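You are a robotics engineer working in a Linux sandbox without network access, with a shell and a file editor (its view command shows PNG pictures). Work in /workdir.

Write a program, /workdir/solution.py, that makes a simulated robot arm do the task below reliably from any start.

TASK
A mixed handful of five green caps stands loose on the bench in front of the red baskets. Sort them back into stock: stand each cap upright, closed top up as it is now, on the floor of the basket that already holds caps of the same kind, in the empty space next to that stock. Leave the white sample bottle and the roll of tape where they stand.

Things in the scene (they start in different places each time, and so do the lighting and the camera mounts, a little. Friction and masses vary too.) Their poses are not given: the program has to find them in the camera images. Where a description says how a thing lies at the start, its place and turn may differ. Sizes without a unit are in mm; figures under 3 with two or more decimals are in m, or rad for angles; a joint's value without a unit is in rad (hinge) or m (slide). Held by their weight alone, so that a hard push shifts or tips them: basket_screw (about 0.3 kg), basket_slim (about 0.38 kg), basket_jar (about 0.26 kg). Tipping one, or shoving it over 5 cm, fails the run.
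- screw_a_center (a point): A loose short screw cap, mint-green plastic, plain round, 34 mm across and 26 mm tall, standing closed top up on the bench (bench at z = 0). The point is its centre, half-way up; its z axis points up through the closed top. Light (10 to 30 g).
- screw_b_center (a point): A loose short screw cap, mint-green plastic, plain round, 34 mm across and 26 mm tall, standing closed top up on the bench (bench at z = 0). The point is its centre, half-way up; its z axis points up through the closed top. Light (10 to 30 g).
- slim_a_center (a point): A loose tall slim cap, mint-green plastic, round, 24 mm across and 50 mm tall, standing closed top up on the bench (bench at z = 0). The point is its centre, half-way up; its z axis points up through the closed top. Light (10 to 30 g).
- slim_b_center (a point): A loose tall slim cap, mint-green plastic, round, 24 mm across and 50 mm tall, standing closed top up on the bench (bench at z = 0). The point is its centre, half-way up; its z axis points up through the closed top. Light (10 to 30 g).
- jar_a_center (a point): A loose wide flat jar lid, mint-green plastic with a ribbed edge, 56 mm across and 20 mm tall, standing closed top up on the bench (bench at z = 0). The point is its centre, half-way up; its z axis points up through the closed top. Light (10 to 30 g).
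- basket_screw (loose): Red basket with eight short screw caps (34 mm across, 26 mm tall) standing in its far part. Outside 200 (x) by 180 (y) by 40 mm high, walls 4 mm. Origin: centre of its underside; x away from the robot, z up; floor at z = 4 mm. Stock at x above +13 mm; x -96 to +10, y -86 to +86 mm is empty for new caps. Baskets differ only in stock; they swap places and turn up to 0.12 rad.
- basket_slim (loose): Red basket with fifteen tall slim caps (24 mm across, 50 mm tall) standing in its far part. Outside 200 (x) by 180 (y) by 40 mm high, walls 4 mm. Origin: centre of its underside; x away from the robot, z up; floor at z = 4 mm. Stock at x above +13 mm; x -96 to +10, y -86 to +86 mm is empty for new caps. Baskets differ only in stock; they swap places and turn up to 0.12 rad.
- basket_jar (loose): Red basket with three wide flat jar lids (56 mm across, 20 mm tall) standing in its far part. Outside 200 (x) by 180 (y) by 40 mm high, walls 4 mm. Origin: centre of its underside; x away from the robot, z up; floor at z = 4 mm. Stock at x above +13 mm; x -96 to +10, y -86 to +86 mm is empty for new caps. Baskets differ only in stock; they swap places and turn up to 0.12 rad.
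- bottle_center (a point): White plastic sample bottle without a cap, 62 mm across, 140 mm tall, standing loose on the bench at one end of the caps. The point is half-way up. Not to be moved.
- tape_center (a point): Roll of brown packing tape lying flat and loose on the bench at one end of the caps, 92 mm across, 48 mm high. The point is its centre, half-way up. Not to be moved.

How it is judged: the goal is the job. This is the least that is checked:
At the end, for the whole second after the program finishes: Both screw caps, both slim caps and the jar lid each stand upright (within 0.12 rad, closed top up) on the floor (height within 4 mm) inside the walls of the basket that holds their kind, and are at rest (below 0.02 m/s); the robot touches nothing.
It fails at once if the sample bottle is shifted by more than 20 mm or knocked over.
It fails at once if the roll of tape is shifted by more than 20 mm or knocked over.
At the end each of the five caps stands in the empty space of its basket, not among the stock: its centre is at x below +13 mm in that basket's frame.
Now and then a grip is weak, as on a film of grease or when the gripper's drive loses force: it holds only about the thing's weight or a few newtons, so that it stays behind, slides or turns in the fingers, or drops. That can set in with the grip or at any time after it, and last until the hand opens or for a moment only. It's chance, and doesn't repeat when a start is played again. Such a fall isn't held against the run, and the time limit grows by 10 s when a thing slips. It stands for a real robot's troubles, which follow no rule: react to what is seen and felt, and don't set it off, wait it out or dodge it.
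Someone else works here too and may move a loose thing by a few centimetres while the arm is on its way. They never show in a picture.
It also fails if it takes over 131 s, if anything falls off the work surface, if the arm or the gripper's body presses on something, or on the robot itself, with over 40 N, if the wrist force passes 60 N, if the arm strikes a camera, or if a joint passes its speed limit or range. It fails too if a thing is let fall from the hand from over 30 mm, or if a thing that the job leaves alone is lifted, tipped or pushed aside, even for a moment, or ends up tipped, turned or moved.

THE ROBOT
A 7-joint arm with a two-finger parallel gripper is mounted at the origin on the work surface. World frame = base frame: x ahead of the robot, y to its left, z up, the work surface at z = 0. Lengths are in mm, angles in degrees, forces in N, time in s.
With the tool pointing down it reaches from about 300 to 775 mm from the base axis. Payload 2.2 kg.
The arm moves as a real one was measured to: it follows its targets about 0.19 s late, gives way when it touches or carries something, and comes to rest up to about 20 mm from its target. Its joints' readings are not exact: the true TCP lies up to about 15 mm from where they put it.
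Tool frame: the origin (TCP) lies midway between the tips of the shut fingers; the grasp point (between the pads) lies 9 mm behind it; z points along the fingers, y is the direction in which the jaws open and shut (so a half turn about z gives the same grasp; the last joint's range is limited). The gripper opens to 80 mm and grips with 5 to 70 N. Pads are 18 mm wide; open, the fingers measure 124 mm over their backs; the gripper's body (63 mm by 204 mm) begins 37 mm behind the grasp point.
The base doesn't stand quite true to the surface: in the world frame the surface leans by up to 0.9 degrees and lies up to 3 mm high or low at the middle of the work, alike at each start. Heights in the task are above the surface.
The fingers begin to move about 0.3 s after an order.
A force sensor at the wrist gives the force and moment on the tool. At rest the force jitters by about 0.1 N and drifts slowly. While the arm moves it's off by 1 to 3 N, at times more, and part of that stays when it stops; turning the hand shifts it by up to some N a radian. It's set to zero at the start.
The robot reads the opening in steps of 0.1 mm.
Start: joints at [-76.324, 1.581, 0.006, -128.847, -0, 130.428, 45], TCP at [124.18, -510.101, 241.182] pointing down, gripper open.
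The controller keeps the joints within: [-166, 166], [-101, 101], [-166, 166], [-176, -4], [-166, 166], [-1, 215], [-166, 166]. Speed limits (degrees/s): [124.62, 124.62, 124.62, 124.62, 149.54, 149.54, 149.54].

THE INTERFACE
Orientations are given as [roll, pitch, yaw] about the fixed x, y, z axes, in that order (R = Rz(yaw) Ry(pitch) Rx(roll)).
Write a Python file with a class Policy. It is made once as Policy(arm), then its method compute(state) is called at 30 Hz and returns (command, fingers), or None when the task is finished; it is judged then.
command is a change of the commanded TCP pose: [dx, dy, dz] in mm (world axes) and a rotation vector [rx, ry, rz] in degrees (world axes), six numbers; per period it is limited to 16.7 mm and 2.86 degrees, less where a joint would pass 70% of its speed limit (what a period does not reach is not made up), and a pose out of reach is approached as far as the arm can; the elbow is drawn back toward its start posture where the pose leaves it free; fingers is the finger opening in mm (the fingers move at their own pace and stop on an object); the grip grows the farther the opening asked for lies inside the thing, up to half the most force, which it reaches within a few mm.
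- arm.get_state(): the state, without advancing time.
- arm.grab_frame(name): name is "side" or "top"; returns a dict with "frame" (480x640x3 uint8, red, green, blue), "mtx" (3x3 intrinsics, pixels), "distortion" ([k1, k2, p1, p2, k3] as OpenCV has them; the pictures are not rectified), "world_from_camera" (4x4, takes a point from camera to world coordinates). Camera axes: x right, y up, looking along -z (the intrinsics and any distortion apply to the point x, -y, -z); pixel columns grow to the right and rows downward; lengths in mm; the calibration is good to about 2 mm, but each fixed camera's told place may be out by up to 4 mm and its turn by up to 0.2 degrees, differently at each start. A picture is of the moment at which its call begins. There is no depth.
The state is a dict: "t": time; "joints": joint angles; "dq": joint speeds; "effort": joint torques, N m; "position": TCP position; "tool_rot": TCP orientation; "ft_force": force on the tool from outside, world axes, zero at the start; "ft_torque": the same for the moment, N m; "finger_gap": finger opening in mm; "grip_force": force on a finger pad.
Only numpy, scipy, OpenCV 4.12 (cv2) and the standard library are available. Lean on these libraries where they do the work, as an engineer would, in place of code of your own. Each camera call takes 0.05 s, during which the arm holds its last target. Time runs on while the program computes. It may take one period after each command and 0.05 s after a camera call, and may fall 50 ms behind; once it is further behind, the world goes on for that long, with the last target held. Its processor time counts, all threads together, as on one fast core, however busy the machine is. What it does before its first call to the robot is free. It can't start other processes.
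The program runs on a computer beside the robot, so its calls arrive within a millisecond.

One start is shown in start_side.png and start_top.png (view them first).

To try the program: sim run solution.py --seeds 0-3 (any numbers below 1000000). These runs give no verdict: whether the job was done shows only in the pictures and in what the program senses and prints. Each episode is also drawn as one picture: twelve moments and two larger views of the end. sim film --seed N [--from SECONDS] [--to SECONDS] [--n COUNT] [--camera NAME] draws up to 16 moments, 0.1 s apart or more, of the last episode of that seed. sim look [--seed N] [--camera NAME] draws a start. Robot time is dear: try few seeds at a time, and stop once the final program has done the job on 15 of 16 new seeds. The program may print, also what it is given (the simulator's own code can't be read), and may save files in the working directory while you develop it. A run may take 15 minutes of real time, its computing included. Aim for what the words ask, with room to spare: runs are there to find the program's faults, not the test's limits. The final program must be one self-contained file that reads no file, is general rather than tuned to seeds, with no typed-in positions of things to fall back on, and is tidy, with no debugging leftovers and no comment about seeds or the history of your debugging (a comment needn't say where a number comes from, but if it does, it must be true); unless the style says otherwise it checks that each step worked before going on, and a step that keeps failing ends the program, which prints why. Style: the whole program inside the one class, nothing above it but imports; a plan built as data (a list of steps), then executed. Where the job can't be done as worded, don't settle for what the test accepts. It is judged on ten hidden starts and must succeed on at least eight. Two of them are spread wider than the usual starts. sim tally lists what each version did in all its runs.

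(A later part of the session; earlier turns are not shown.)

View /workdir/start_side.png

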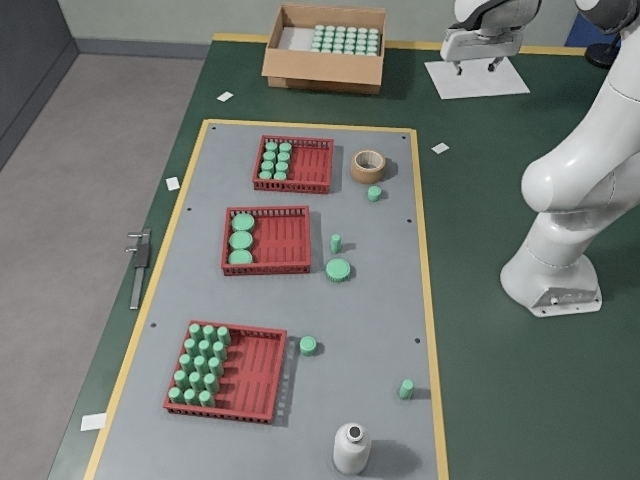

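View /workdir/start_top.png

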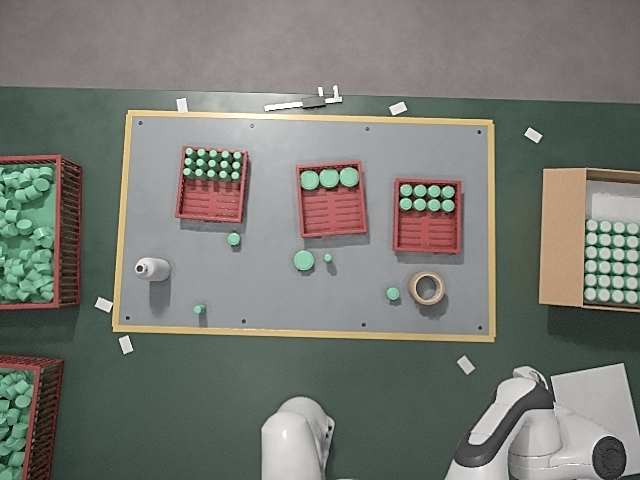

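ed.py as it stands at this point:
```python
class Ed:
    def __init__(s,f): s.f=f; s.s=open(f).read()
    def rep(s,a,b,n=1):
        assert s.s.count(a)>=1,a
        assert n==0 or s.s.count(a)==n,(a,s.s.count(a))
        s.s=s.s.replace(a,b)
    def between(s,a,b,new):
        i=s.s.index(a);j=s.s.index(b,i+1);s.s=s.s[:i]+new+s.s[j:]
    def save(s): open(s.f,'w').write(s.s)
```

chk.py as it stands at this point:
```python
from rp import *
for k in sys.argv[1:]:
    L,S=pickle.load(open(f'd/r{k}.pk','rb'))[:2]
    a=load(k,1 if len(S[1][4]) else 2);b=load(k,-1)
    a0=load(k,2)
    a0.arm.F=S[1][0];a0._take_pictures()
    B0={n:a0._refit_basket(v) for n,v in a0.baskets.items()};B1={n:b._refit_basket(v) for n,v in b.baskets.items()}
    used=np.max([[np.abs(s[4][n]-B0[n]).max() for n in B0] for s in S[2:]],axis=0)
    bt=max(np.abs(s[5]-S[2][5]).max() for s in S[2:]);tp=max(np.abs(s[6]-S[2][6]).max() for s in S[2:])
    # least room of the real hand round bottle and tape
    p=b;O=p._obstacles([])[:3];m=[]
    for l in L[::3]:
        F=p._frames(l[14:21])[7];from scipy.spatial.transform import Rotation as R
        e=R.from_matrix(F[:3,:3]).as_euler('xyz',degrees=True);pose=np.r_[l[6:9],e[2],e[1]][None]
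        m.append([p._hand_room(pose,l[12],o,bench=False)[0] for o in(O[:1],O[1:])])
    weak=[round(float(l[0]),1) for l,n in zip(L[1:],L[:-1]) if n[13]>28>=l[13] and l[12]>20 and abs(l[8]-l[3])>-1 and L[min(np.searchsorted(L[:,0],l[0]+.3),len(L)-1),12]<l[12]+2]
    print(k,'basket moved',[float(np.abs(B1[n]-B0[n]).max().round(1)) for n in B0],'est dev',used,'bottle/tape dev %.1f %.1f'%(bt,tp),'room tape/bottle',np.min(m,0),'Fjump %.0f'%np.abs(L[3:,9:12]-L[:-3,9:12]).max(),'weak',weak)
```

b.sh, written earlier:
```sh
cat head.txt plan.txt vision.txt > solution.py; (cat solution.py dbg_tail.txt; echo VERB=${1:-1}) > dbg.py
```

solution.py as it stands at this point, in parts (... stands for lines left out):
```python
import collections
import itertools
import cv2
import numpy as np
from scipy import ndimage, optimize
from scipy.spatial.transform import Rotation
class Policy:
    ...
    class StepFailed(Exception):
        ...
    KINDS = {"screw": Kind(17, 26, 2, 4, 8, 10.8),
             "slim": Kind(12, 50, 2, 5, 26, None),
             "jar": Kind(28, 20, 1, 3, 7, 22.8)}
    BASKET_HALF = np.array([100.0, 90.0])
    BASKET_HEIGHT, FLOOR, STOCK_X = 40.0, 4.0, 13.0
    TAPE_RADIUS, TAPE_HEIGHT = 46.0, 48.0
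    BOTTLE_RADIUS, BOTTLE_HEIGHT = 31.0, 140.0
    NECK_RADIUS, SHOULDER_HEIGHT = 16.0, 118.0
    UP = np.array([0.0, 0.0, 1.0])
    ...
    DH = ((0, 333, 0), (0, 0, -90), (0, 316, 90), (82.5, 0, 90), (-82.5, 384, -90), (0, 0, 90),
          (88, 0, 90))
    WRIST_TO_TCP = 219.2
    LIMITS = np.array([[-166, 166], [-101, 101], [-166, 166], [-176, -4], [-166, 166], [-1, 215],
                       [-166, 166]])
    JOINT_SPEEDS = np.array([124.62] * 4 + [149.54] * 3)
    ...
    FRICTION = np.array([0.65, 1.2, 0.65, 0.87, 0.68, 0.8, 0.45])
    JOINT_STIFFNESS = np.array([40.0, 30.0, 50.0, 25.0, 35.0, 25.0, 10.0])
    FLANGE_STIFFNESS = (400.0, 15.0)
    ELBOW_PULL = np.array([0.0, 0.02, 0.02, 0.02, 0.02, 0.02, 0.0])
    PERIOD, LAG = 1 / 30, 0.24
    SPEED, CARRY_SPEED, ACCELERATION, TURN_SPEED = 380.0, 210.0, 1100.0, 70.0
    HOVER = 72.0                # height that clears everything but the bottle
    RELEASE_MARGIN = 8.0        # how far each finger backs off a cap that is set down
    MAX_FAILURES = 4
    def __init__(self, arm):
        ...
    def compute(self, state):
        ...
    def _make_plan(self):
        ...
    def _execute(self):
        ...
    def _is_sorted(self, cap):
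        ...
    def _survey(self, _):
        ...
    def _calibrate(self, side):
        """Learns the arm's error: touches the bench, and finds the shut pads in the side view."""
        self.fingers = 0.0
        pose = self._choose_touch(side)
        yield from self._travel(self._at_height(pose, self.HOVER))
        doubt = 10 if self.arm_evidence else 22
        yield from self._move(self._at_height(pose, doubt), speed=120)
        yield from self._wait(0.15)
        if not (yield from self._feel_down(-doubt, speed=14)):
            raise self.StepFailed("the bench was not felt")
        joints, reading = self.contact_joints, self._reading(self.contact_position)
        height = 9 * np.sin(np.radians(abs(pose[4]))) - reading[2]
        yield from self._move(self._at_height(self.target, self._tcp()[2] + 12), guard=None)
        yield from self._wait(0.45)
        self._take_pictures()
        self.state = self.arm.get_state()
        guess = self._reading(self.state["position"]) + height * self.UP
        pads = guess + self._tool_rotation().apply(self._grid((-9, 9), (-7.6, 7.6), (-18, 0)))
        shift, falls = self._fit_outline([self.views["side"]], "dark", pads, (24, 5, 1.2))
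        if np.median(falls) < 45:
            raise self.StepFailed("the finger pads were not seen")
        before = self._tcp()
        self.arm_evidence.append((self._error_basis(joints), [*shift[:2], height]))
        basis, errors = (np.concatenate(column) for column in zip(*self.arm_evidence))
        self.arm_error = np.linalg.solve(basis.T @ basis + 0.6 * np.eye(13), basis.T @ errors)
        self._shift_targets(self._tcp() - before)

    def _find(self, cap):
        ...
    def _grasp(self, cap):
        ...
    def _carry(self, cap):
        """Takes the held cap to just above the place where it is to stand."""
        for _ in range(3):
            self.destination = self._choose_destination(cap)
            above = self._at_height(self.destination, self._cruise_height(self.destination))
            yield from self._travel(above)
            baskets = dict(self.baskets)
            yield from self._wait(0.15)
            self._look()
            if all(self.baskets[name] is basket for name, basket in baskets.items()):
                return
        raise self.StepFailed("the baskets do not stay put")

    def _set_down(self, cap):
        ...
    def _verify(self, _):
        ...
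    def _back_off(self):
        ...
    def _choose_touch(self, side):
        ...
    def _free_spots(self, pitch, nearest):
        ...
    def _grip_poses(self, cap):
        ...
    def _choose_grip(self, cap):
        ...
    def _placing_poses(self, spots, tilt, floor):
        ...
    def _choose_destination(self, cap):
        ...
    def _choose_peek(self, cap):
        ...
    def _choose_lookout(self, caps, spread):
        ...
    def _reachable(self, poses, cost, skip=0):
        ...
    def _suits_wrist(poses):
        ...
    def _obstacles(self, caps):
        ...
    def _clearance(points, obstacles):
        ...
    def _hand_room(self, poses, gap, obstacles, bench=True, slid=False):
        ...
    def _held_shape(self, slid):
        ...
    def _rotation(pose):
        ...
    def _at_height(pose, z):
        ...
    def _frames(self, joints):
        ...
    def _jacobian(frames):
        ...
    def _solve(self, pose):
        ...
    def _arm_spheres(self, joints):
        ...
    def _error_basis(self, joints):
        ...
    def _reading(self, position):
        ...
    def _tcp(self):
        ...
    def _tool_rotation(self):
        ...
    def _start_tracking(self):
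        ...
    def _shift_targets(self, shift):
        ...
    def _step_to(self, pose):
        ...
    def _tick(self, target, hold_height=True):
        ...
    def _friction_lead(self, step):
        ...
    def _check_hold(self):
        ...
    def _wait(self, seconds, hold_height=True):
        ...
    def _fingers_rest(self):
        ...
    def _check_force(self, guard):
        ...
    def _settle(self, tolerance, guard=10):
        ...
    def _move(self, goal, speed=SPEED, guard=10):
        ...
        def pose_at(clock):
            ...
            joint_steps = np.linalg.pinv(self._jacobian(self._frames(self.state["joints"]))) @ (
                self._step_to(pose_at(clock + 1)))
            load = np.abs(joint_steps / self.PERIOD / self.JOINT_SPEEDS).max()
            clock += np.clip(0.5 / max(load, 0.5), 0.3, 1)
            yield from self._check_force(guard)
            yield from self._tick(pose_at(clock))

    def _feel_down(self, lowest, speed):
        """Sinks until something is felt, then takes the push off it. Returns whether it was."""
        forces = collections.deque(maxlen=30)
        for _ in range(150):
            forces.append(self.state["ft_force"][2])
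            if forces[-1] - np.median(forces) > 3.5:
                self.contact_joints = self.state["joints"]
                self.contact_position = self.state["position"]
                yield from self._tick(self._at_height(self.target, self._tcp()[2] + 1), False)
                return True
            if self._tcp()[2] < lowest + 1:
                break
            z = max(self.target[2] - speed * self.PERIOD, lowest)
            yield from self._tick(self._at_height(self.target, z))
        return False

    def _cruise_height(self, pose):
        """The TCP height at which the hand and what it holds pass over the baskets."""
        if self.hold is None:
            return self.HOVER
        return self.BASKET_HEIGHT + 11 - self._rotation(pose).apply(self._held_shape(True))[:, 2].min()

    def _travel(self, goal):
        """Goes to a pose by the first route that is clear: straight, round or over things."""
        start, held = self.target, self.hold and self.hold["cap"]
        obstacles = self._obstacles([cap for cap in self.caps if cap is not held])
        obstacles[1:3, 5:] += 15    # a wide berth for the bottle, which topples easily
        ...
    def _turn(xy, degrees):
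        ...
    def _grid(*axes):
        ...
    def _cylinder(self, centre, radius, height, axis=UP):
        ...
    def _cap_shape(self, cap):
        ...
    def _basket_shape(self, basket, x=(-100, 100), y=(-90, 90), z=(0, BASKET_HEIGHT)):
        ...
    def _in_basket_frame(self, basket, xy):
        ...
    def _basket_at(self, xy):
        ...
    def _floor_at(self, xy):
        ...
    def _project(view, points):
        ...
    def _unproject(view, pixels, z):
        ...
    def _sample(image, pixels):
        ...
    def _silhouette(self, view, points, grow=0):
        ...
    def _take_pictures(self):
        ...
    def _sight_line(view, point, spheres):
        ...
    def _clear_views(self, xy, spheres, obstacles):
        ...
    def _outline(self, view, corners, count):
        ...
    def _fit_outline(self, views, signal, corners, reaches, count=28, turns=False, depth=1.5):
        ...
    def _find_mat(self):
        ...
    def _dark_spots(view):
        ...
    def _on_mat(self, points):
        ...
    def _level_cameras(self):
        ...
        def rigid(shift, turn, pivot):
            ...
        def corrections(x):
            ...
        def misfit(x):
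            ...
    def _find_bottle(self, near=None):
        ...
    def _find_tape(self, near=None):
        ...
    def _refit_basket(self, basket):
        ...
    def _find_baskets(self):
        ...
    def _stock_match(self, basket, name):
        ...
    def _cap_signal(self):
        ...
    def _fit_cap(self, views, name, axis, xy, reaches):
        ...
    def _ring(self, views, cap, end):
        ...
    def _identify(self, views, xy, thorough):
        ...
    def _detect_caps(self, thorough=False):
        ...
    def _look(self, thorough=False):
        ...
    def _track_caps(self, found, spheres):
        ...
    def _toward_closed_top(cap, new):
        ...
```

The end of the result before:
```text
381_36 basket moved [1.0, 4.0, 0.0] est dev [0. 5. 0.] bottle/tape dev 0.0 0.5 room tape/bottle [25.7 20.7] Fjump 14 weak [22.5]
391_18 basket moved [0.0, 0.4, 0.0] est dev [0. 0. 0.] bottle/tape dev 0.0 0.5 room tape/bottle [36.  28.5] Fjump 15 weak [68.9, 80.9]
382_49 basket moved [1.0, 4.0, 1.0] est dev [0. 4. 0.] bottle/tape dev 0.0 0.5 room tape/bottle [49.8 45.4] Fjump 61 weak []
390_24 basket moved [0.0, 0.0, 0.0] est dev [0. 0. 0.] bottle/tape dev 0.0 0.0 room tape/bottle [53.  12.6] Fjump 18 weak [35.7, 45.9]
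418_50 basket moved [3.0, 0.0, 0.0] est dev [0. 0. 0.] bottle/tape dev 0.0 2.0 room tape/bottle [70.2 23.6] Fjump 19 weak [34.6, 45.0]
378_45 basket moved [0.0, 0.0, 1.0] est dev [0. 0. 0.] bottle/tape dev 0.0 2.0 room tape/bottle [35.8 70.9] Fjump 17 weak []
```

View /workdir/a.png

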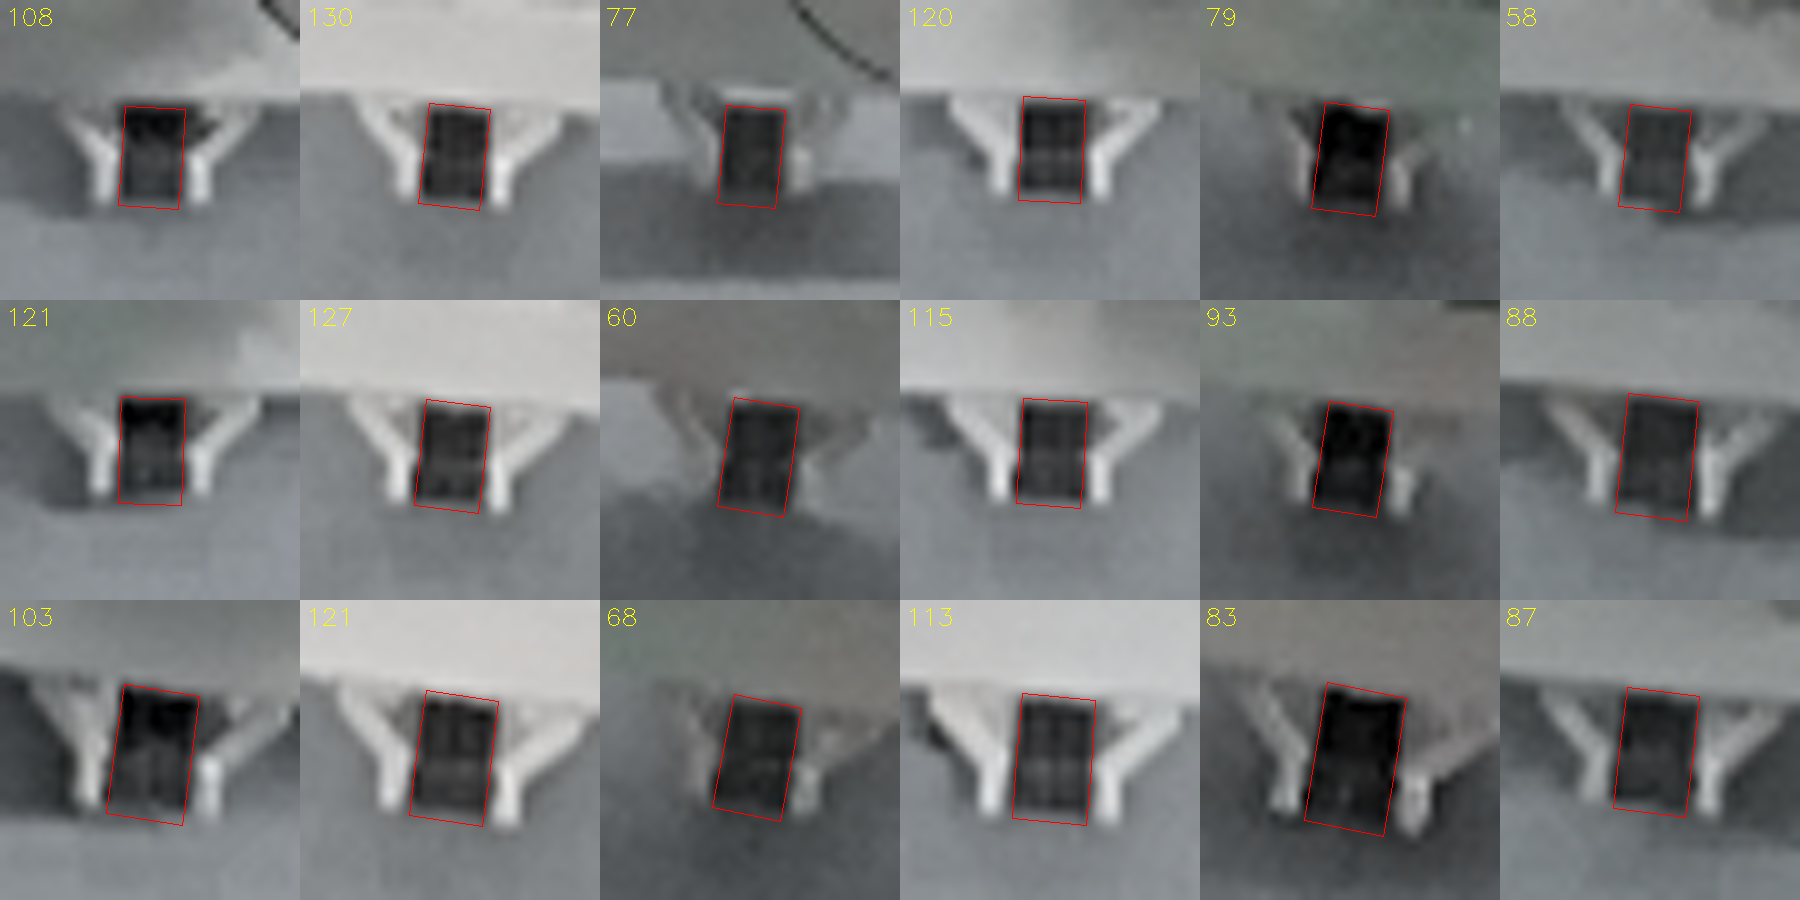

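```bash
cd /workdir; python3 - <<'E'
import pickle,numpy as np
np.set_printoptions(precision=1,suppress=True,linewidth=190)
for k in('382_49','381_36','418_50'):
    L,S=pickle.load(open(f'd/r{k}.pk','rb'))[:2]
    print(k,[(round(s[1]['t']),s[2],{n:v.round(1).tolist() for n,v in s[4].items()}) for s,o in zip(S[2:],S[1:]) if str(s[4])!=str(o[4])])
    J=np.abs(np.diff(L[:,9:12],axis=0)).max(1)
    for i in np.where(J>25)[0]: print(L[i-2:i+3,:14])
    # releases
    for i in np.where((L[1:,13]<3)&(L[:-1,13]>=3)&(L[1:,12]>30)&(L[1:,8]<20))[0]:
        print(np.c_[L[:,0],L[:,4],L[:,6:14]][i-12:i+20:2]);print()
E
```

```text
382_49 [(8, '_calibrate', {'jar': [638.9, 129.3, -0.4], 'screw': [581.9, -326.7, -6.0], 'slim': [681.9, -89.7, -4.4]}), (76, '_carry', {'jar': [638.9, 129.3, -0.4], 'screw': [585.9, -329.7, -6.0], 'slim': [681.9, -89.7, -4.4]})]
[[  67.3  543.9 -286.5    9.5   45.     0.   544.4 -286.5   11.2    8.5    0.2    1.9   34.5    0. ]
 [  67.3  543.9 -286.5    9.5   45.     0.   543.4 -286.2    9.8    8.3    0.7    0.7   36.7    0. ]
 [  67.3  543.9 -286.5    9.5   45.     0.   542.1 -285.7    7.6    8.1    0.9   -0.    39.5    0. ]
 [  67.4  543.9 -286.5    9.5   45.     0.   540.9 -285.3    5.1  -11.6   15.3   62.5   42.5   39. ]
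 [  67.4  543.9 -286.5    9.5   45.     0.   541.5 -285.6    5.4    7.3    1.9    6.8   45.8    3.5]]
[[  67.3  543.9 -286.5    9.5   45.     0.   543.4 -286.2    9.8    8.3    0.7    0.7   36.7    0. ]
 [  67.3  543.9 -286.5    9.5   45.     0.   542.1 -285.7    7.6    8.1    0.9   -0.    39.5    0. ]
 [  67.4  543.9 -286.5    9.5   45.     0.   540.9 -285.3    5.1  -11.6   15.3   62.5   42.5   39. ]
 [  67.4  543.9 -286.5    9.5   45.     0.   541.5 -285.6    5.4    7.3    1.9    6.8   45.8    3.5]
 [  67.4  543.9 -286.5    9.5   45.     0.   541.7 -285.7    5.4    6.6    2.     6.4   47.8    3.3]]
[[  52.4   30.   538.3 -346.4   12.7    7.    -0.     1.6   33.4   35. ]
 [  52.5   30.   538.4 -346.5   12.8    7.2   -0.1    0.6   33.4   35. ]
 [  52.5   30.   538.4 -346.4   12.8    7.4   -0.2    0.8   33.4   35. ]
 [  52.6   30.   538.4 -346.4   12.7    7.3   -0.2    1.2   33.4   35. ]
 [  52.7   30.   538.4 -346.4   12.7    7.3   -0.1    1.6   33.4   35. ]
 [  52.7   30.   538.4 -346.4   12.7    7.5   -0.3    1.9   33.4   35. ]
 [  52.8   30.   538.4 -346.4   12.7    7.6   -0.3    2.3   33.4   35. ]
 [  52.9   30.   538.4 -346.4   12.6    6.9   -0.2   -0.4   36.7    0. ]
 [  52.9   30.   538.4 -346.4   12.6    7.1   -0.2   -0.2   42.5    0. ]
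 [  53.    30.   538.3 -346.5   12.6    7.5   -0.3    0.2   47.9    0. ]
 [  53.1   30.   538.2 -346.7   12.6    7.1   -0.5    0.3   49.5    0. ]
 [  53.1   30.   538.1 -346.7   12.5    6.9   -0.3   -0.1   49.9    0. ]
 [  53.2   30.   538.1 -346.7   12.5    7.    -0.4   -0.1   49.9    0. ]
 [  53.3   30.   538.1 -346.7   12.5    7.1   -0.3    0.    50.     0. ]
 [  53.3   30.   538.2 -346.6   12.5    7.1   -0.3   -0.1   50.     0. ]
 [  53.4   30.   538.4 -346.5   12.9    7.3   -0.5   -0.1   50.     0. ]]

[[  66.8   45.   544.6 -286.6   11.5    5.9    2.    11.4   33.4   35. ]
 [  66.9   45.   544.6 -286.6   11.5    6.     2.    11.5   33.4   35. ]
 [  67.    45.   544.6 -286.6   11.5    6.1    1.9   11.6   33.4   35. ]
 [  67.    45.   544.6 -286.6   11.5    6.1    1.8   11.6   33.4   35. ]
 [  67.1   45.   544.6 -286.6   11.5    6.3    2.    11.7   33.4   35. ]
 [  67.2   45.   544.6 -286.6   11.5    6.4    1.8   11.7   33.4   35. ]
 [  67.2   45.   544.6 -286.6   11.5    6.6    1.8   11.7   33.4   35. ]
 [  67.3   45.   543.4 -286.2    9.8    8.3    0.7    0.7   36.7    0. ]
 [  67.4   45.   540.9 -285.3    5.1  -11.6   15.3   62.5   42.5   39. ]
 [  67.4   45.   541.7 -285.7    5.4    6.6    2.     6.4   47.8    3.3]
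 [  67.5   45.   541.9 -285.9    5.4    6.3    2.1    7.    49.5    3.6]
 [  67.6   45.   542.  -286.     5.4    6.1    2.     7.2   49.8    3.6]
 [  67.6   45.   542.  -286.     5.3    6.4    2.     7.3   49.9    3.7]
 [  67.7   45.   542.1 -286.     5.4    6.2    1.9    7.1   49.9    3.5]
 [  67.8   45.   542.1 -286.     5.4    6.5    1.6    5.6   50.     2.8]
 [  67.8   45.   542.2 -286.1    5.4    6.5    1.6    5.4   50.     2.7]]

[[  67.3   45.   543.4 -286.2    9.8    8.3    0.7    0.7   36.7    0. ]
 [  67.4   45.   540.9 -285.3    5.1  -11.6   15.3   62.5   42.5   39. ]
 [  67.4   45.   541.7 -285.7    5.4    6.6    2.     6.4   47.8    3.3]
 [  67.5   45.   541.9 -285.9    5.4    6.3    2.1    7.    49.5    3.6]
 [  67.6   45.   542.  -286.     5.4    6.1    2.     7.2   49.8    3.6]
 [  67.6   45.   542.  -286.     5.3    6.4    2.     7.3   49.9    3.7]
 [  67.7   45.   542.1 -286.     5.4    6.2    1.9    7.1   49.9    3.5]
 [  67.8   45.   542.1 -286.     5.4    6.5    1.6    5.6   50.     2.8]
 [  67.8   45.   542.2 -286.1    5.4    6.5    1.6    5.4   50.     2.7]
 [  67.9   45.   542.2 -286.1    5.5    7.9    1.1    2.4   50.     1.2]
 [  68.    45.   542.1 -286.     5.7    8.3    0.6   -0.    50.     0.1]
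 [  68.    45.   541.7 -285.8    6.2    7.9    0.9   -0.8   50.     0. ]
 [  68.1   45.   541.5 -285.7    8.3    7.6    0.7   -1.4   50.     0. ]
 [  68.2   45.   542.1 -286.    12.8    7.1    0.6   -1.3   50.     0. ]
 [  68.2   45.   543.3 -286.7   20.2    7.9    0.5   -1.5   50.     0. ]
 [  68.3   45.   544.8 -287.6   30.     7.8    1.3   -0.4   50.     0. ]]

[[ 78.5  15.  597.7 129.8  11.6   6.7  -0.8  -0.2  55.3  35. ]
 [ 78.5  15.  597.8 129.8  11.6   6.5  -0.8   0.2  55.3  35. ]
 [ 78.6  15.  597.8 129.8  11.6   6.4  -0.9   0.4  55.3  35. ]
 [ 78.7  15.  597.8 129.8  11.6   6.3  -0.9   0.3  55.3  35. ]
 [ 78.7  15.  597.8 129.8  11.6   6.4  -1.    0.6  55.3  35. ]
 [ 78.8  15.  597.8 129.8  11.6   6.3  -1.    0.8  55.3  35. ]
 [ 78.9  15.  597.8 129.8  11.6   6.4  -1.    0.8  55.3  35. ]
 [ 78.9  15.  597.8 129.8  11.6   6.3  -0.9  -0.2  58.8   0. ]
 [ 79.   15.  597.8 129.8  11.5   6.3  -0.9  -0.2  64.6   0. ]
 [ 79.1  15.  597.8 129.9  11.6   6.6  -0.9   0.3  69.9   0. ]
 [ 79.1  15.  597.8 129.8  11.5   6.5  -1.    0.4  71.4   0. ]
 [ 79.2  15.  597.8 129.8  11.5   6.4  -0.9   0.1  71.9   0. ]
 [ 79.3  15.  597.8 129.8  11.5   6.4  -0.9   0.2  72.    0. ]
 [ 79.3  15.  597.7 129.8  11.5   6.4  -1.    0.3  72.    0. ]
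 [ 79.4  15.  597.7 129.8  11.5   6.4  -1.    0.1  72.    0. ]
 [ 79.5  15.  597.6 129.8  11.8   6.3  -1.1  -0.4  72.    0. ]]

381_36 [(7, '_calibrate', {'jar': [612.9, -339.7, 0.4], 'screw': [678.9, -79.7, 6.0], 'slim': [623.9, 182.3, -1.6]}), (82, '_carry', {'jar': [612.9, -339.7, 0.4], 'screw': [683.9, -77.7, 6.0], 'slim': [623.9, 182.3, -1.6]})]
[[ 56.6 150.  635.1 -60.4  11.4  -8.9   5.2   0.2  33.4  34.9]
 [ 56.7 150.  635.2 -60.4  11.4  -8.9   5.4   0.1  33.4  34.9]
 [ 56.7 150.  635.2 -60.4  11.4  -9.    5.4   0.1  33.4  34.9]
 [ 56.8 150.  635.2 -60.4  11.4  -9.1   5.4   0.3  33.4  34.9]
 [ 56.9 150.  635.2 -60.4  11.4  -9.1   5.5   0.3  33.4  34.9]
 [ 56.9 150.  635.2 -60.4  11.4  -9.1   5.5   0.4  33.4  34.9]
 [ 57.  150.  635.2 -60.4  11.4  -9.2   5.4   0.3  33.4  34.9]
 [ 57.1 150.  635.2 -60.4  11.4  -9.    5.4   0.4  36.7   0. ]
 [ 57.1 150.  635.2 -60.4  11.4  -9.1   5.3   0.3  42.6   0. ]
 [ 57.2 150.  635.2 -60.4  11.4  -9.    5.6   0.2  47.9   0. ]
 [ 57.3 150.  635.2 -60.4  11.4  -9.1   5.6   0.1  49.5   0. ]
 [ 57.3 150.  635.2 -60.4  11.4  -9.1   5.6   0.2  49.9   0. ]
 [ 57.4 150.  635.2 -60.4  11.4  -9.1   5.5   0.2  49.9   0. ]
 [ 57.5 150.  635.2 -60.5  11.4  -9.1   5.6   0.3  50.    0. ]
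 [ 57.5 150.  635.2 -60.4  11.5  -9.1   5.6   0.2  50.    0. ]
 [ 57.6 150.  635.3 -60.5  11.7  -9.3   5.5  -0.1  50.    0. ]]

[[  73.7  -45.   641.7 -120.1   12.1   -0.5    2.9   13.9   33.4   34.9]
 [  73.7  -45.   641.6 -120.2   12.    -0.5    2.9   14.1   33.4   34.9]
 [  73.8  -45.   641.6 -120.1   12.    -0.5    2.9   14.3   33.4   34.9]
 [  73.9  -45.   641.6 -120.2   12.    -0.5    2.9   14.2   33.4   34.9]
 [  73.9  -45.   641.6 -120.1   12.    -0.5    3.    14.4   33.4   34.9]
 [  74.   -45.   641.6 -120.1   12.    -0.5    2.9   14.4   33.4   34.9]
 [  74.1  -45.   641.7 -120.1   12.    -0.5    2.9   14.5   33.4   34.9]
 [  74.1  -45.   640.5 -119.8    9.7    1.9    2.9    1.2   36.7    0. ]
 [  74.2  -45.   639.  -119.8    5.7    2.2    1.8   11.7   42.5    5.1]
 [  74.3  -45.   638.8 -121.1    5.7   -1.4    2.2   13.5   47.8    6.8]
 [  74.3  -45.   639.  -121.7    5.8   -0.9    2.1   10.3   49.5    5.1]
 [  74.4  -45.   639.1 -121.8    5.8   -0.6    1.9   10.    49.8    4.9]
 [  74.5  -45.   639.3 -121.7    5.8   -0.8    1.4   10.1   49.9    5. ]
 [  74.5  -45.   639.5 -121.7    5.8   -0.8    1.4   10.    49.9    5. ]
 [  74.6  -45.   639.5 -121.6    5.8   -0.2    1.1    9.5   49.9    4.8]
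 [  74.7  -45.   639.5 -121.6    5.8    0.3    0.9    7.7   49.9    3.8]]

[[  74.3  -45.   638.9 -121.6    5.8   -1.3    2.2   12.3   49.     5.9]
 [  74.4  -45.   639.1 -121.8    5.8   -0.7    1.9    9.7   49.7    4.8]
 [  74.4  -45.   639.2 -121.8    5.8   -0.6    1.4   10.2   49.9    5. ]
 [  74.5  -45.   639.4 -121.7    5.8   -0.8    1.5   10.2   49.9    5. ]
 [  74.6  -45.   639.5 -121.6    5.8   -0.1    1.     9.5   49.9    4.7]
 [  74.6  -45.   639.5 -121.6    5.8   -0.1    1.1    9.4   49.9    4.8]
 [  74.7  -45.   639.6 -121.6    5.9    0.6    0.9    6.6   49.9    3.3]
 [  74.8  -45.   639.6 -121.6    6.     1.3    1.     4.2   50.     2. ]
 [  74.8  -45.   639.7 -121.2    6.1    1.8    1.5    1.3   50.     0.6]
 [  74.9  -45.   639.6 -120.     6.4    2.2    2.4    0.1   50.     0. ]
 [  75.   -45.   639.7 -118.2    8.     1.5    3.4   -0.5   50.     0. ]
 [  75.   -45.   640.3 -117.1   12.3    1.4    3.9   -1.1   50.     0. ]
 [  75.1  -45.   641.5 -117.    20.1    2.3    2.8   -0.8   50.     0. ]
 [  75.2  -45.   642.8 -117.4   30.7    2.3    3.4   -0.4   50.     0. ]
 [  75.2  -45.   643.8 -117.8   42.6    1.8    3.     0.6   50.     0. ]
 [  75.3  -45.   644.  -118.1   54.1    2.6    3.8    0.8   50.     0. ]]

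[[  84.8  -15.   571.3 -340.8   11.8    2.4    5.9    0.3   55.3   35. ]
 [  84.8  -15.   571.4 -340.8   11.8    2.6    5.7    0.2   55.3   35. ]
 [  84.9  -15.   571.5 -340.8   11.8    2.4    5.8    0.2   55.3   35. ]
 [  85.   -15.   571.4 -340.8   11.7    2.4    5.9    0.5   55.3   35. ]
 [  85.   -15.   571.4 -340.8   11.7    2.3    5.9    0.5   55.3   35. ]
 [  85.1  -15.   571.4 -340.7   11.7    2.5    5.8    0.4   55.3   35. ]
 [  85.2  -15.   571.4 -340.8   11.7    2.4    5.8    0.5   55.3   35. ]
 [  85.2  -15.   571.4 -340.8   11.7    2.2    6.     0.3   58.8    0. ]
 [  85.3  -15.   571.5 -340.7   11.7    2.     6.     0.1   64.6    0. ]
 [  85.3  -15.   571.5 -340.7   11.7    2.2    6.1    0.4   69.9    0. ]
 [  85.4  -15.   571.5 -340.6   11.7    2.3    5.9    0.2   71.4    0. ]
 [  85.5  -15.   571.5 -340.6   11.7    2.3    5.9    0.2   71.9    0. ]
 [  85.5  -15.   571.6 -340.6   11.7    2.3    5.9    0.3   72.     0. ]
 [  85.6  -15.   571.6 -340.5   11.7    2.4    5.8    0.3   72.     0. ]
 [  85.7  -15.   571.6 -340.5   11.7    2.2    5.9    0.1   72.     0. ]
 [  85.8  -15.   571.4 -340.6   12.     1.9    5.7    0.2   72.     0. ]]

418_50 [(7, '_calibrate', {'jar': [662.7, 39.8, 4.8], 'screw': [622.7, 307.8, -2.0], 'slim': [612.7, -196.2, -2.4]})]
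[[ 50.2 150.  581.4 321.3  10.4  -0.2  -9.2   0.4  33.8   5.1]
 [ 50.3 150.  581.4 321.3  10.2  -0.3  -9.3   0.3  33.8   5.1]
 [ 50.3 150.  581.5 321.3  10.2  -0.1  -9.3   0.2  33.8   5.1]
 [ 50.4 150.  581.5 321.3  10.2  -0.2  -9.3   0.2  33.8   5.1]
 [ 50.5 150.  581.5 321.3  10.2  -0.1  -9.3   0.4  33.8   5.1]
 [ 50.5 150.  581.4 321.3  10.1  -0.1  -9.4   0.3  33.8   5.1]
 [ 50.6 150.  581.5 321.3  10.1  -0.   -9.3   0.3  33.8   5.1]
 [ 50.7 150.  581.4 321.4  10.1  -0.1  -9.3  -0.1  37.2   0. ]
 [ 50.7 150.  581.4 321.4  10.1  -0.   -9.3  -0.2  43.1   0. ]
 [ 50.8 150.  581.4 321.5  10.1   0.1  -9.3  -0.1  48.2   0. ]
 [ 50.9 150.  581.3 321.5  10.1   0.1  -9.3   0.   49.5   0. ]
 [ 50.9 150.  581.3 321.5  10.1   0.   -9.4  -0.1  49.9   0. ]
 [ 51.  150.  581.3 321.5  10.1  -0.   -9.3  -0.2  49.9   0. ]
 [ 51.1 150.  581.3 321.5  10.1   0.   -9.2  -0.1  50.    0. ]
 [ 51.1 150.  581.3 321.5  10.1  -0.   -9.2  -0.2  50.    0. ]
 [ 51.2 150.  581.4 321.4  10.1   0.   -9.3  -0.4  50.    0. ]]

[[ 64.4  45.  580.1 273.4  12.2  -7.3  -5.5   0.7  33.4  35. ]
 [ 64.4  45.  580.1 273.4  12.2  -7.3  -5.6   0.7  33.4  35. ]
 [ 64.5  45.  580.1 273.5  12.2  -7.4  -5.7   0.8  33.4  35. ]
 [ 64.6  45.  580.1 273.5  12.2  -7.4  -5.5   1.2  33.4  35. ]
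 [ 64.6  45.  580.1 273.4  12.1  -7.4  -5.5   1.6  33.4  35. ]
 [ 64.7  45.  580.1 273.5  12.1  -7.5  -5.5   1.8  33.4  35. ]
 [ 64.8  45.  580.1 273.4  12.1  -7.6  -5.8   2.1  33.4  35. ]
 [ 64.8  45.  580.1 273.5  12.1  -7.6  -5.5  -0.3  36.7   0. ]
 [ 64.9  45.  580.  273.6  12.   -7.5  -5.3  -0.3  42.5   0. ]
 [ 65.   45.  580.  273.6  12.   -7.3  -5.5   0.1  47.9   0. ]
 [ 65.   45.  580.  273.6  12.   -7.2  -5.5   0.2  49.5   0. ]
 [ 65.1  45.  580.  273.6  12.   -7.4  -5.6   0.1  49.9   0. ]
 [ 65.2  45.  579.9 273.5  12.   -7.5  -5.5   0.2  49.9   0. ]
 [ 65.2  45.  580.  273.5  11.9  -7.4  -5.5  -0.2  50.    0. ]
 [ 65.3  45.  580.  273.5  12.   -7.5  -5.5  -0.2  50.    0. ]
 [ 65.4  45.  580.1 273.6  12.3  -7.1  -5.7   0.   50.    0. ]]

[[ 79.9  30.  621.7  36.4  10.9  -8.2  -4.2  13.4  55.3  35. ]
 [ 79.9  30.  621.7  36.4  10.9  -8.3  -4.   13.7  55.3  35. ]
 [ 80.   30.  621.7  36.4  10.9  -8.3  -4.1  13.8  55.3  35. ]
 [ 80.1  30.  621.7  36.4  10.8  -8.4  -4.1  14.1  55.3  35. ]
 [ 80.1  30.  621.7  36.4  10.8  -8.4  -4.   14.   55.3  35. ]
 [ 80.2  30.  621.7  36.4  10.9  -8.4  -4.1  14.1  55.3  35. ]
 [ 80.3  30.  621.7  36.4  10.8  -8.3  -4.   14.2  55.3  35. ]
 [ 80.3  30.  620.1  36.2   8.8  -6.5  -3.2   1.6  58.8   0. ]
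 [ 80.4  30.  618.1  36.1   5.2  -4.7  -3.3   5.8  64.6   1.4]
 [ 80.5  30.  618.2  36.6   5.1  -9.2  -3.1  11.7  69.9   6. ]
 [ 80.5  30.  618.4  37.    5.2  -8.5  -3.5   8.7  71.4   4.3]
 [ 80.6  30.  618.6  37.    5.1  -8.7  -3.5   9.5  71.9   4.6]
 [ 80.7  30.  618.9  36.8   5.1  -8.6  -3.5   9.2  72.    4.5]
 [ 80.7  30.  619.1  36.7   5.1  -8.6  -3.8   9.3  72.    4.5]
 [ 80.8  30.  619.4  36.6   5.2  -7.3  -3.4   6.3  72.    3.1]
 [ 80.9  30.  619.4  36.6   5.2  -7.4  -3.6   6.5  72.    3.2]]

[[ 80.5  30.  618.2  36.6   5.1  -9.2  -3.1  11.7  69.9   6. ]
 [ 80.5  30.  618.4  37.    5.2  -8.5  -3.5   8.7  71.4   4.3]
 [ 80.6  30.  618.6  37.    5.1  -8.7  -3.5   9.5  71.9   4.6]
 [ 80.7  30.  618.9  36.8   5.1  -8.6  -3.5   9.2  72.    4.5]
 [ 80.7  30.  619.1  36.7   5.1  -8.6  -3.8   9.3  72.    4.5]
 [ 80.8  30.  619.4  36.6   5.2  -7.3  -3.4   6.3  72.    3.1]
 [ 80.9  30.  619.4  36.6   5.2  -7.4  -3.6   6.5  72.    3.2]
 [ 80.9  30.  619.5  36.5   5.3  -7.   -3.6   4.6  72.    2.2]
 [ 81.   30.  619.5  36.5   5.4  -6.7  -3.6   2.1  72.    1.1]
 [ 81.1  30.  619.   36.3   5.7  -6.7  -4.3   0.1  72.    0. ]
 [ 81.1  30.  618.4  35.7   6.8  -7.   -4.2  -0.8  72.    0. ]
 [ 81.2  30.  618.5  35.2  10.1  -7.5  -4.2  -1.3  72.    0. ]
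 [ 81.3  30.  619.6  35.   16.5  -7.2  -3.9  -2.1  72.    0. ]
 [ 81.3  30.  621.3  35.2  25.9  -7.9  -3.9   0.   72.    0. ]
 [ 81.4  30.  623.1  35.6  37.4  -6.8  -3.5  -0.8  72.    0. ]
 [ 81.5  30.  624.   36.1  49.3  -6.1  -4.4   0.7  72.    0. ]]
```

```bash
cd /workdir; python3 - <<'E'
from ed import Ed
e=Ed('plan.txt')
e.between("    def _feel_down(","    def _cruise_height",'''    def _feel_down(self, lowest, speed):
        """Sinks until something is felt, then takes the push off it.

        Returns the arm's state at the contact, or None if it reached the lowest height without.
        """
        forces, contact = [force[2] for force in self.forces], None
        for _ in range(int(((self.target[2] - lowest) / speed + self.LAG + 0.1) / self.PERIOD)):
            z = max(self.target[2] - speed * self.PERIOD, lowest)
            yield from self._tick(self._at_height(self.target, z))
            forces.append(self.state["ft_force"][2])
            if forces[-1] - np.median(forces) > 3:
                contact = self.state
                break
        yield from self._tick(self._at_height(self.target, self._tcp()[2]), hold_height=False)
        yield from self._wait(0.15, hold_height=False)
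        for _ in range(30):
            if self.state["ft_force"][2] - np.median(forces) < 1.5:
                break
            yield from self._tick(self.target + [0, 0, 0.4, 0, 0], hold_height=False)
        return contact

''')
e.rep('''        if not (yield from self._feel_down(-doubt, speed=14)):
            raise self.StepFailed("the bench was not felt")
        joints, reading = self.contact_joints, self._reading(self.contact_position)
        height = 9 * np.sin(np.radians(abs(pose[4]))) - reading[2]
''','''        contact = yield from self._feel_down(-doubt, speed=14)
        if contact is None:
            raise self.StepFailed("the bench was not felt")
        height = 9 * np.sin(np.radians(abs(pose[4]))) - self._reading(contact["position"])[2]
''')
e.rep("self._error_basis(joints), [*shift","self._error_basis(contact[\"joints\"]), [*shift")
e.rep("speed=25)\n        yield from self._wait(0.15)\n","speed=25)\n")
e.rep("np.median(falls) < 45","np.median(falls) < 30")
e.save()
e=Ed('dbg_tail.txt');e.rep("s.felt=(r,","s.felt=(r is not None,");e.save()
E
sh b.sh 0; cat > runchk.sh <<'E'
sim run $1 --seeds $2 > out.txt; grep -v "drawn\|_survey  \|  log " out.txt | sed 's/(forces smoothed.*limit)//'; python3 chk.py $(grep "  log " out.txt | awk '{print $2}')
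E
sh runchk.sh dbg.py 10-17
```

```text
seed 10: ran (85.33 s, 1.59 s of it while the program computed)
  peaks : {'wrist_N': 11.38, 'joint_speed': 0.56}
  printed:
    79.7-82.9 _verify  screw 1[-39.5  21.3]d[ 2.2 -2.9] screw 2[-39.  -38.9]d[ 2.7 -3.1] slim 1[-35.4 -36.8]d[2.1 0.2] slim 2[-38.3  32.6]d[ 0.4 -2.5] jar 1[-39.    0.3]d[3.  0.2]
    82.9 s: all five caps stand in their baskets.
seed 11: ran (82.27 s, 0.8 s of it while the program computed)
  peaks : {'wrist_N': 10.94, 'joint_speed': 0.52}
  printed:
    78.7-80.5 _verify  screw 1[-40.4 -24.9]d[ 1.5 -1.1] screw 2[-41.5  33.7]d[ 0.3 -2.3] slim 1[-40.3  32.7]d[ 1.4 -3.4] slim 2[-40.2 -39.4]d[ 1.5 -3.5] jar 1[-40.   -3.7]d[ 2.  -3.7]
    80.5 s: all five caps stand in their baskets.
seed 12: ran (81.13 s, 1.07 s of it while the program computed)
  peaks : {'wrist_N': 11.38, 'joint_speed': 0.52}
  printed:
    77.4-79.1 _verify  screw 1[-39.2  23.6]d[ 2.7 -0.6] screw 2[-42.1 -38.2]d[-0.2 -2.2] slim 1[-41.7  33.9]d[ 0.1 -2.1] slim 2[-42.6 -37.5]d[-0.7 -1.5] jar 1[-43.2  -1.1]d[-1.2 -1.2]
    79.1 s: all five caps stand in their baskets.
seed 13: ran (2.53 s, 0.16 s of it while the program computed)
  peaks : {'wrist_N': 0.06, 'joint_speed': 0.0}
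  printed:
    0.1 s: survey failed: the bottle or the tape was not found
    0.5 s: survey failed: the bottle or the tape was not found
    0.8 s: survey failed: the bottle or the tape was not found
    1.0 s: survey failed: the bottle or the tape was not found
    Giving up: survey keeps failing.
seed 14: ran (85.69 s, 0.96 s of it while the program computed)
  peaks : {'wrist_N': 11.8, 'joint_speed': 0.52}
  printed:
    81.8-83.7 _verify  screw 1[-40.  -27.1]d[ 2.2 -2.9] screw 2[-43.4  35.8]d[-1.4 -0.3] slim 1[-42.2  33.9]d[-0.1 -2.1] slim 2[-42.9 -38.9]d[-0.8 -2.9] jar 1[-42.6  -1.3]d[-0.8 -1.2]
    83.7 s: all five caps stand in their baskets.
seed 15: ran (82.64 s, 1.07 s of it while the program computed)
  peaks : {'wrist_N': 8.24, 'joint_speed': 0.52}
  printed:
    79.1-80.7 _verify  screw 1[-42.2 -24.8]d[-0.3 -0.8] screw 2[-42.1  35.5]d[-0.2 -0.4] slim 1[-42.1 -37.8]d[-0.2 -1.8] slim 2[-42.7  33.7]d[-0.8 -2.3] jar 1[-41.2  -1.2]d[ 0.9 -1.1]
    80.7 s: all five caps stand in their baskets.
seed 16: ran (24.61 s, 0.17 s of it while the program computed)
  peaks : {'wrist_N': 11.7, 'joint_speed': 0.35}; upsets: ['screw_a was moved 20 mm at 3.1 s']
  printed:
    7.1 s: calibrate -1 failed: the finger pads were not seen
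    12.5 s: calibrate -1 failed: the finger pads were not seen
    17.9 s: calibrate -1 failed: the finger pads were not seen
    23.3 s: calibrate -1 failed: the finger pads were not seen
    Giving up: calibrate -1 keeps failing.
seed 17: ran (81.03 s, 0.66 s of it while the program computed)
  peaks : {'wrist_N': 11.1, 'joint_speed': 0.52}
  printed:
    77.8-79.5 _verify  screw 1[-40.9  24.7]d[1.2 0.7] screw 2[-42.2 -23.9]d[-0.2  0.1] slim 1[-43.2  33.3]d[-1.1 -2.7] slim 2[-42.3 -37.4]d[-0.3 -1.4] jar 1[-41.6  -0.4]d[ 0.4 -0.4]
    79.5 s: all five caps stand in their baskets.
8 run
417_44 basket moved [1.0, 0.0, 0.0] est dev [0. 0. 4.] bottle/tape dev 0.0 1.0 room tape/bottle [26.8 20.9] Fjump 15 weak [63.3, 74.7]
388_44 basket moved [0.4, 1.0, 1.0] est dev [0.4 0.  0. ] bottle/tape dev 0.0 1.0 room tape/bottle [23.7 46.5] Fjump 19 weak [49.2]
401_29 basket moved [0.0, 0.0, 0.4] est dev [0. 0. 0.] bottle/tape dev 0.0 0.5 room tape/bottle [33.1 39.1] Fjump 16 weak []
Traceback (most recent call last):
  File "/workdir/chk.py", line 9, in <module>
    bt=max(np.abs(s[5]-S[2][5]).max() for s in S[2:]);tp=max(np.abs(s[6]-S[2][6]).max() for s in S[2:])
  File "/workdir/chk.py", line 9, in <genexpr>
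    bt=max(np.abs(s[5]-S[2][5]).max() for s in S[2:]);tp=max(np.abs(s[6]-S[2][6]).max() for s in S[2:])
                  ~~~~^~~~~~~~
TypeError: unsupported operand type(s) for -: 'NoneType' and 'NoneType'
```

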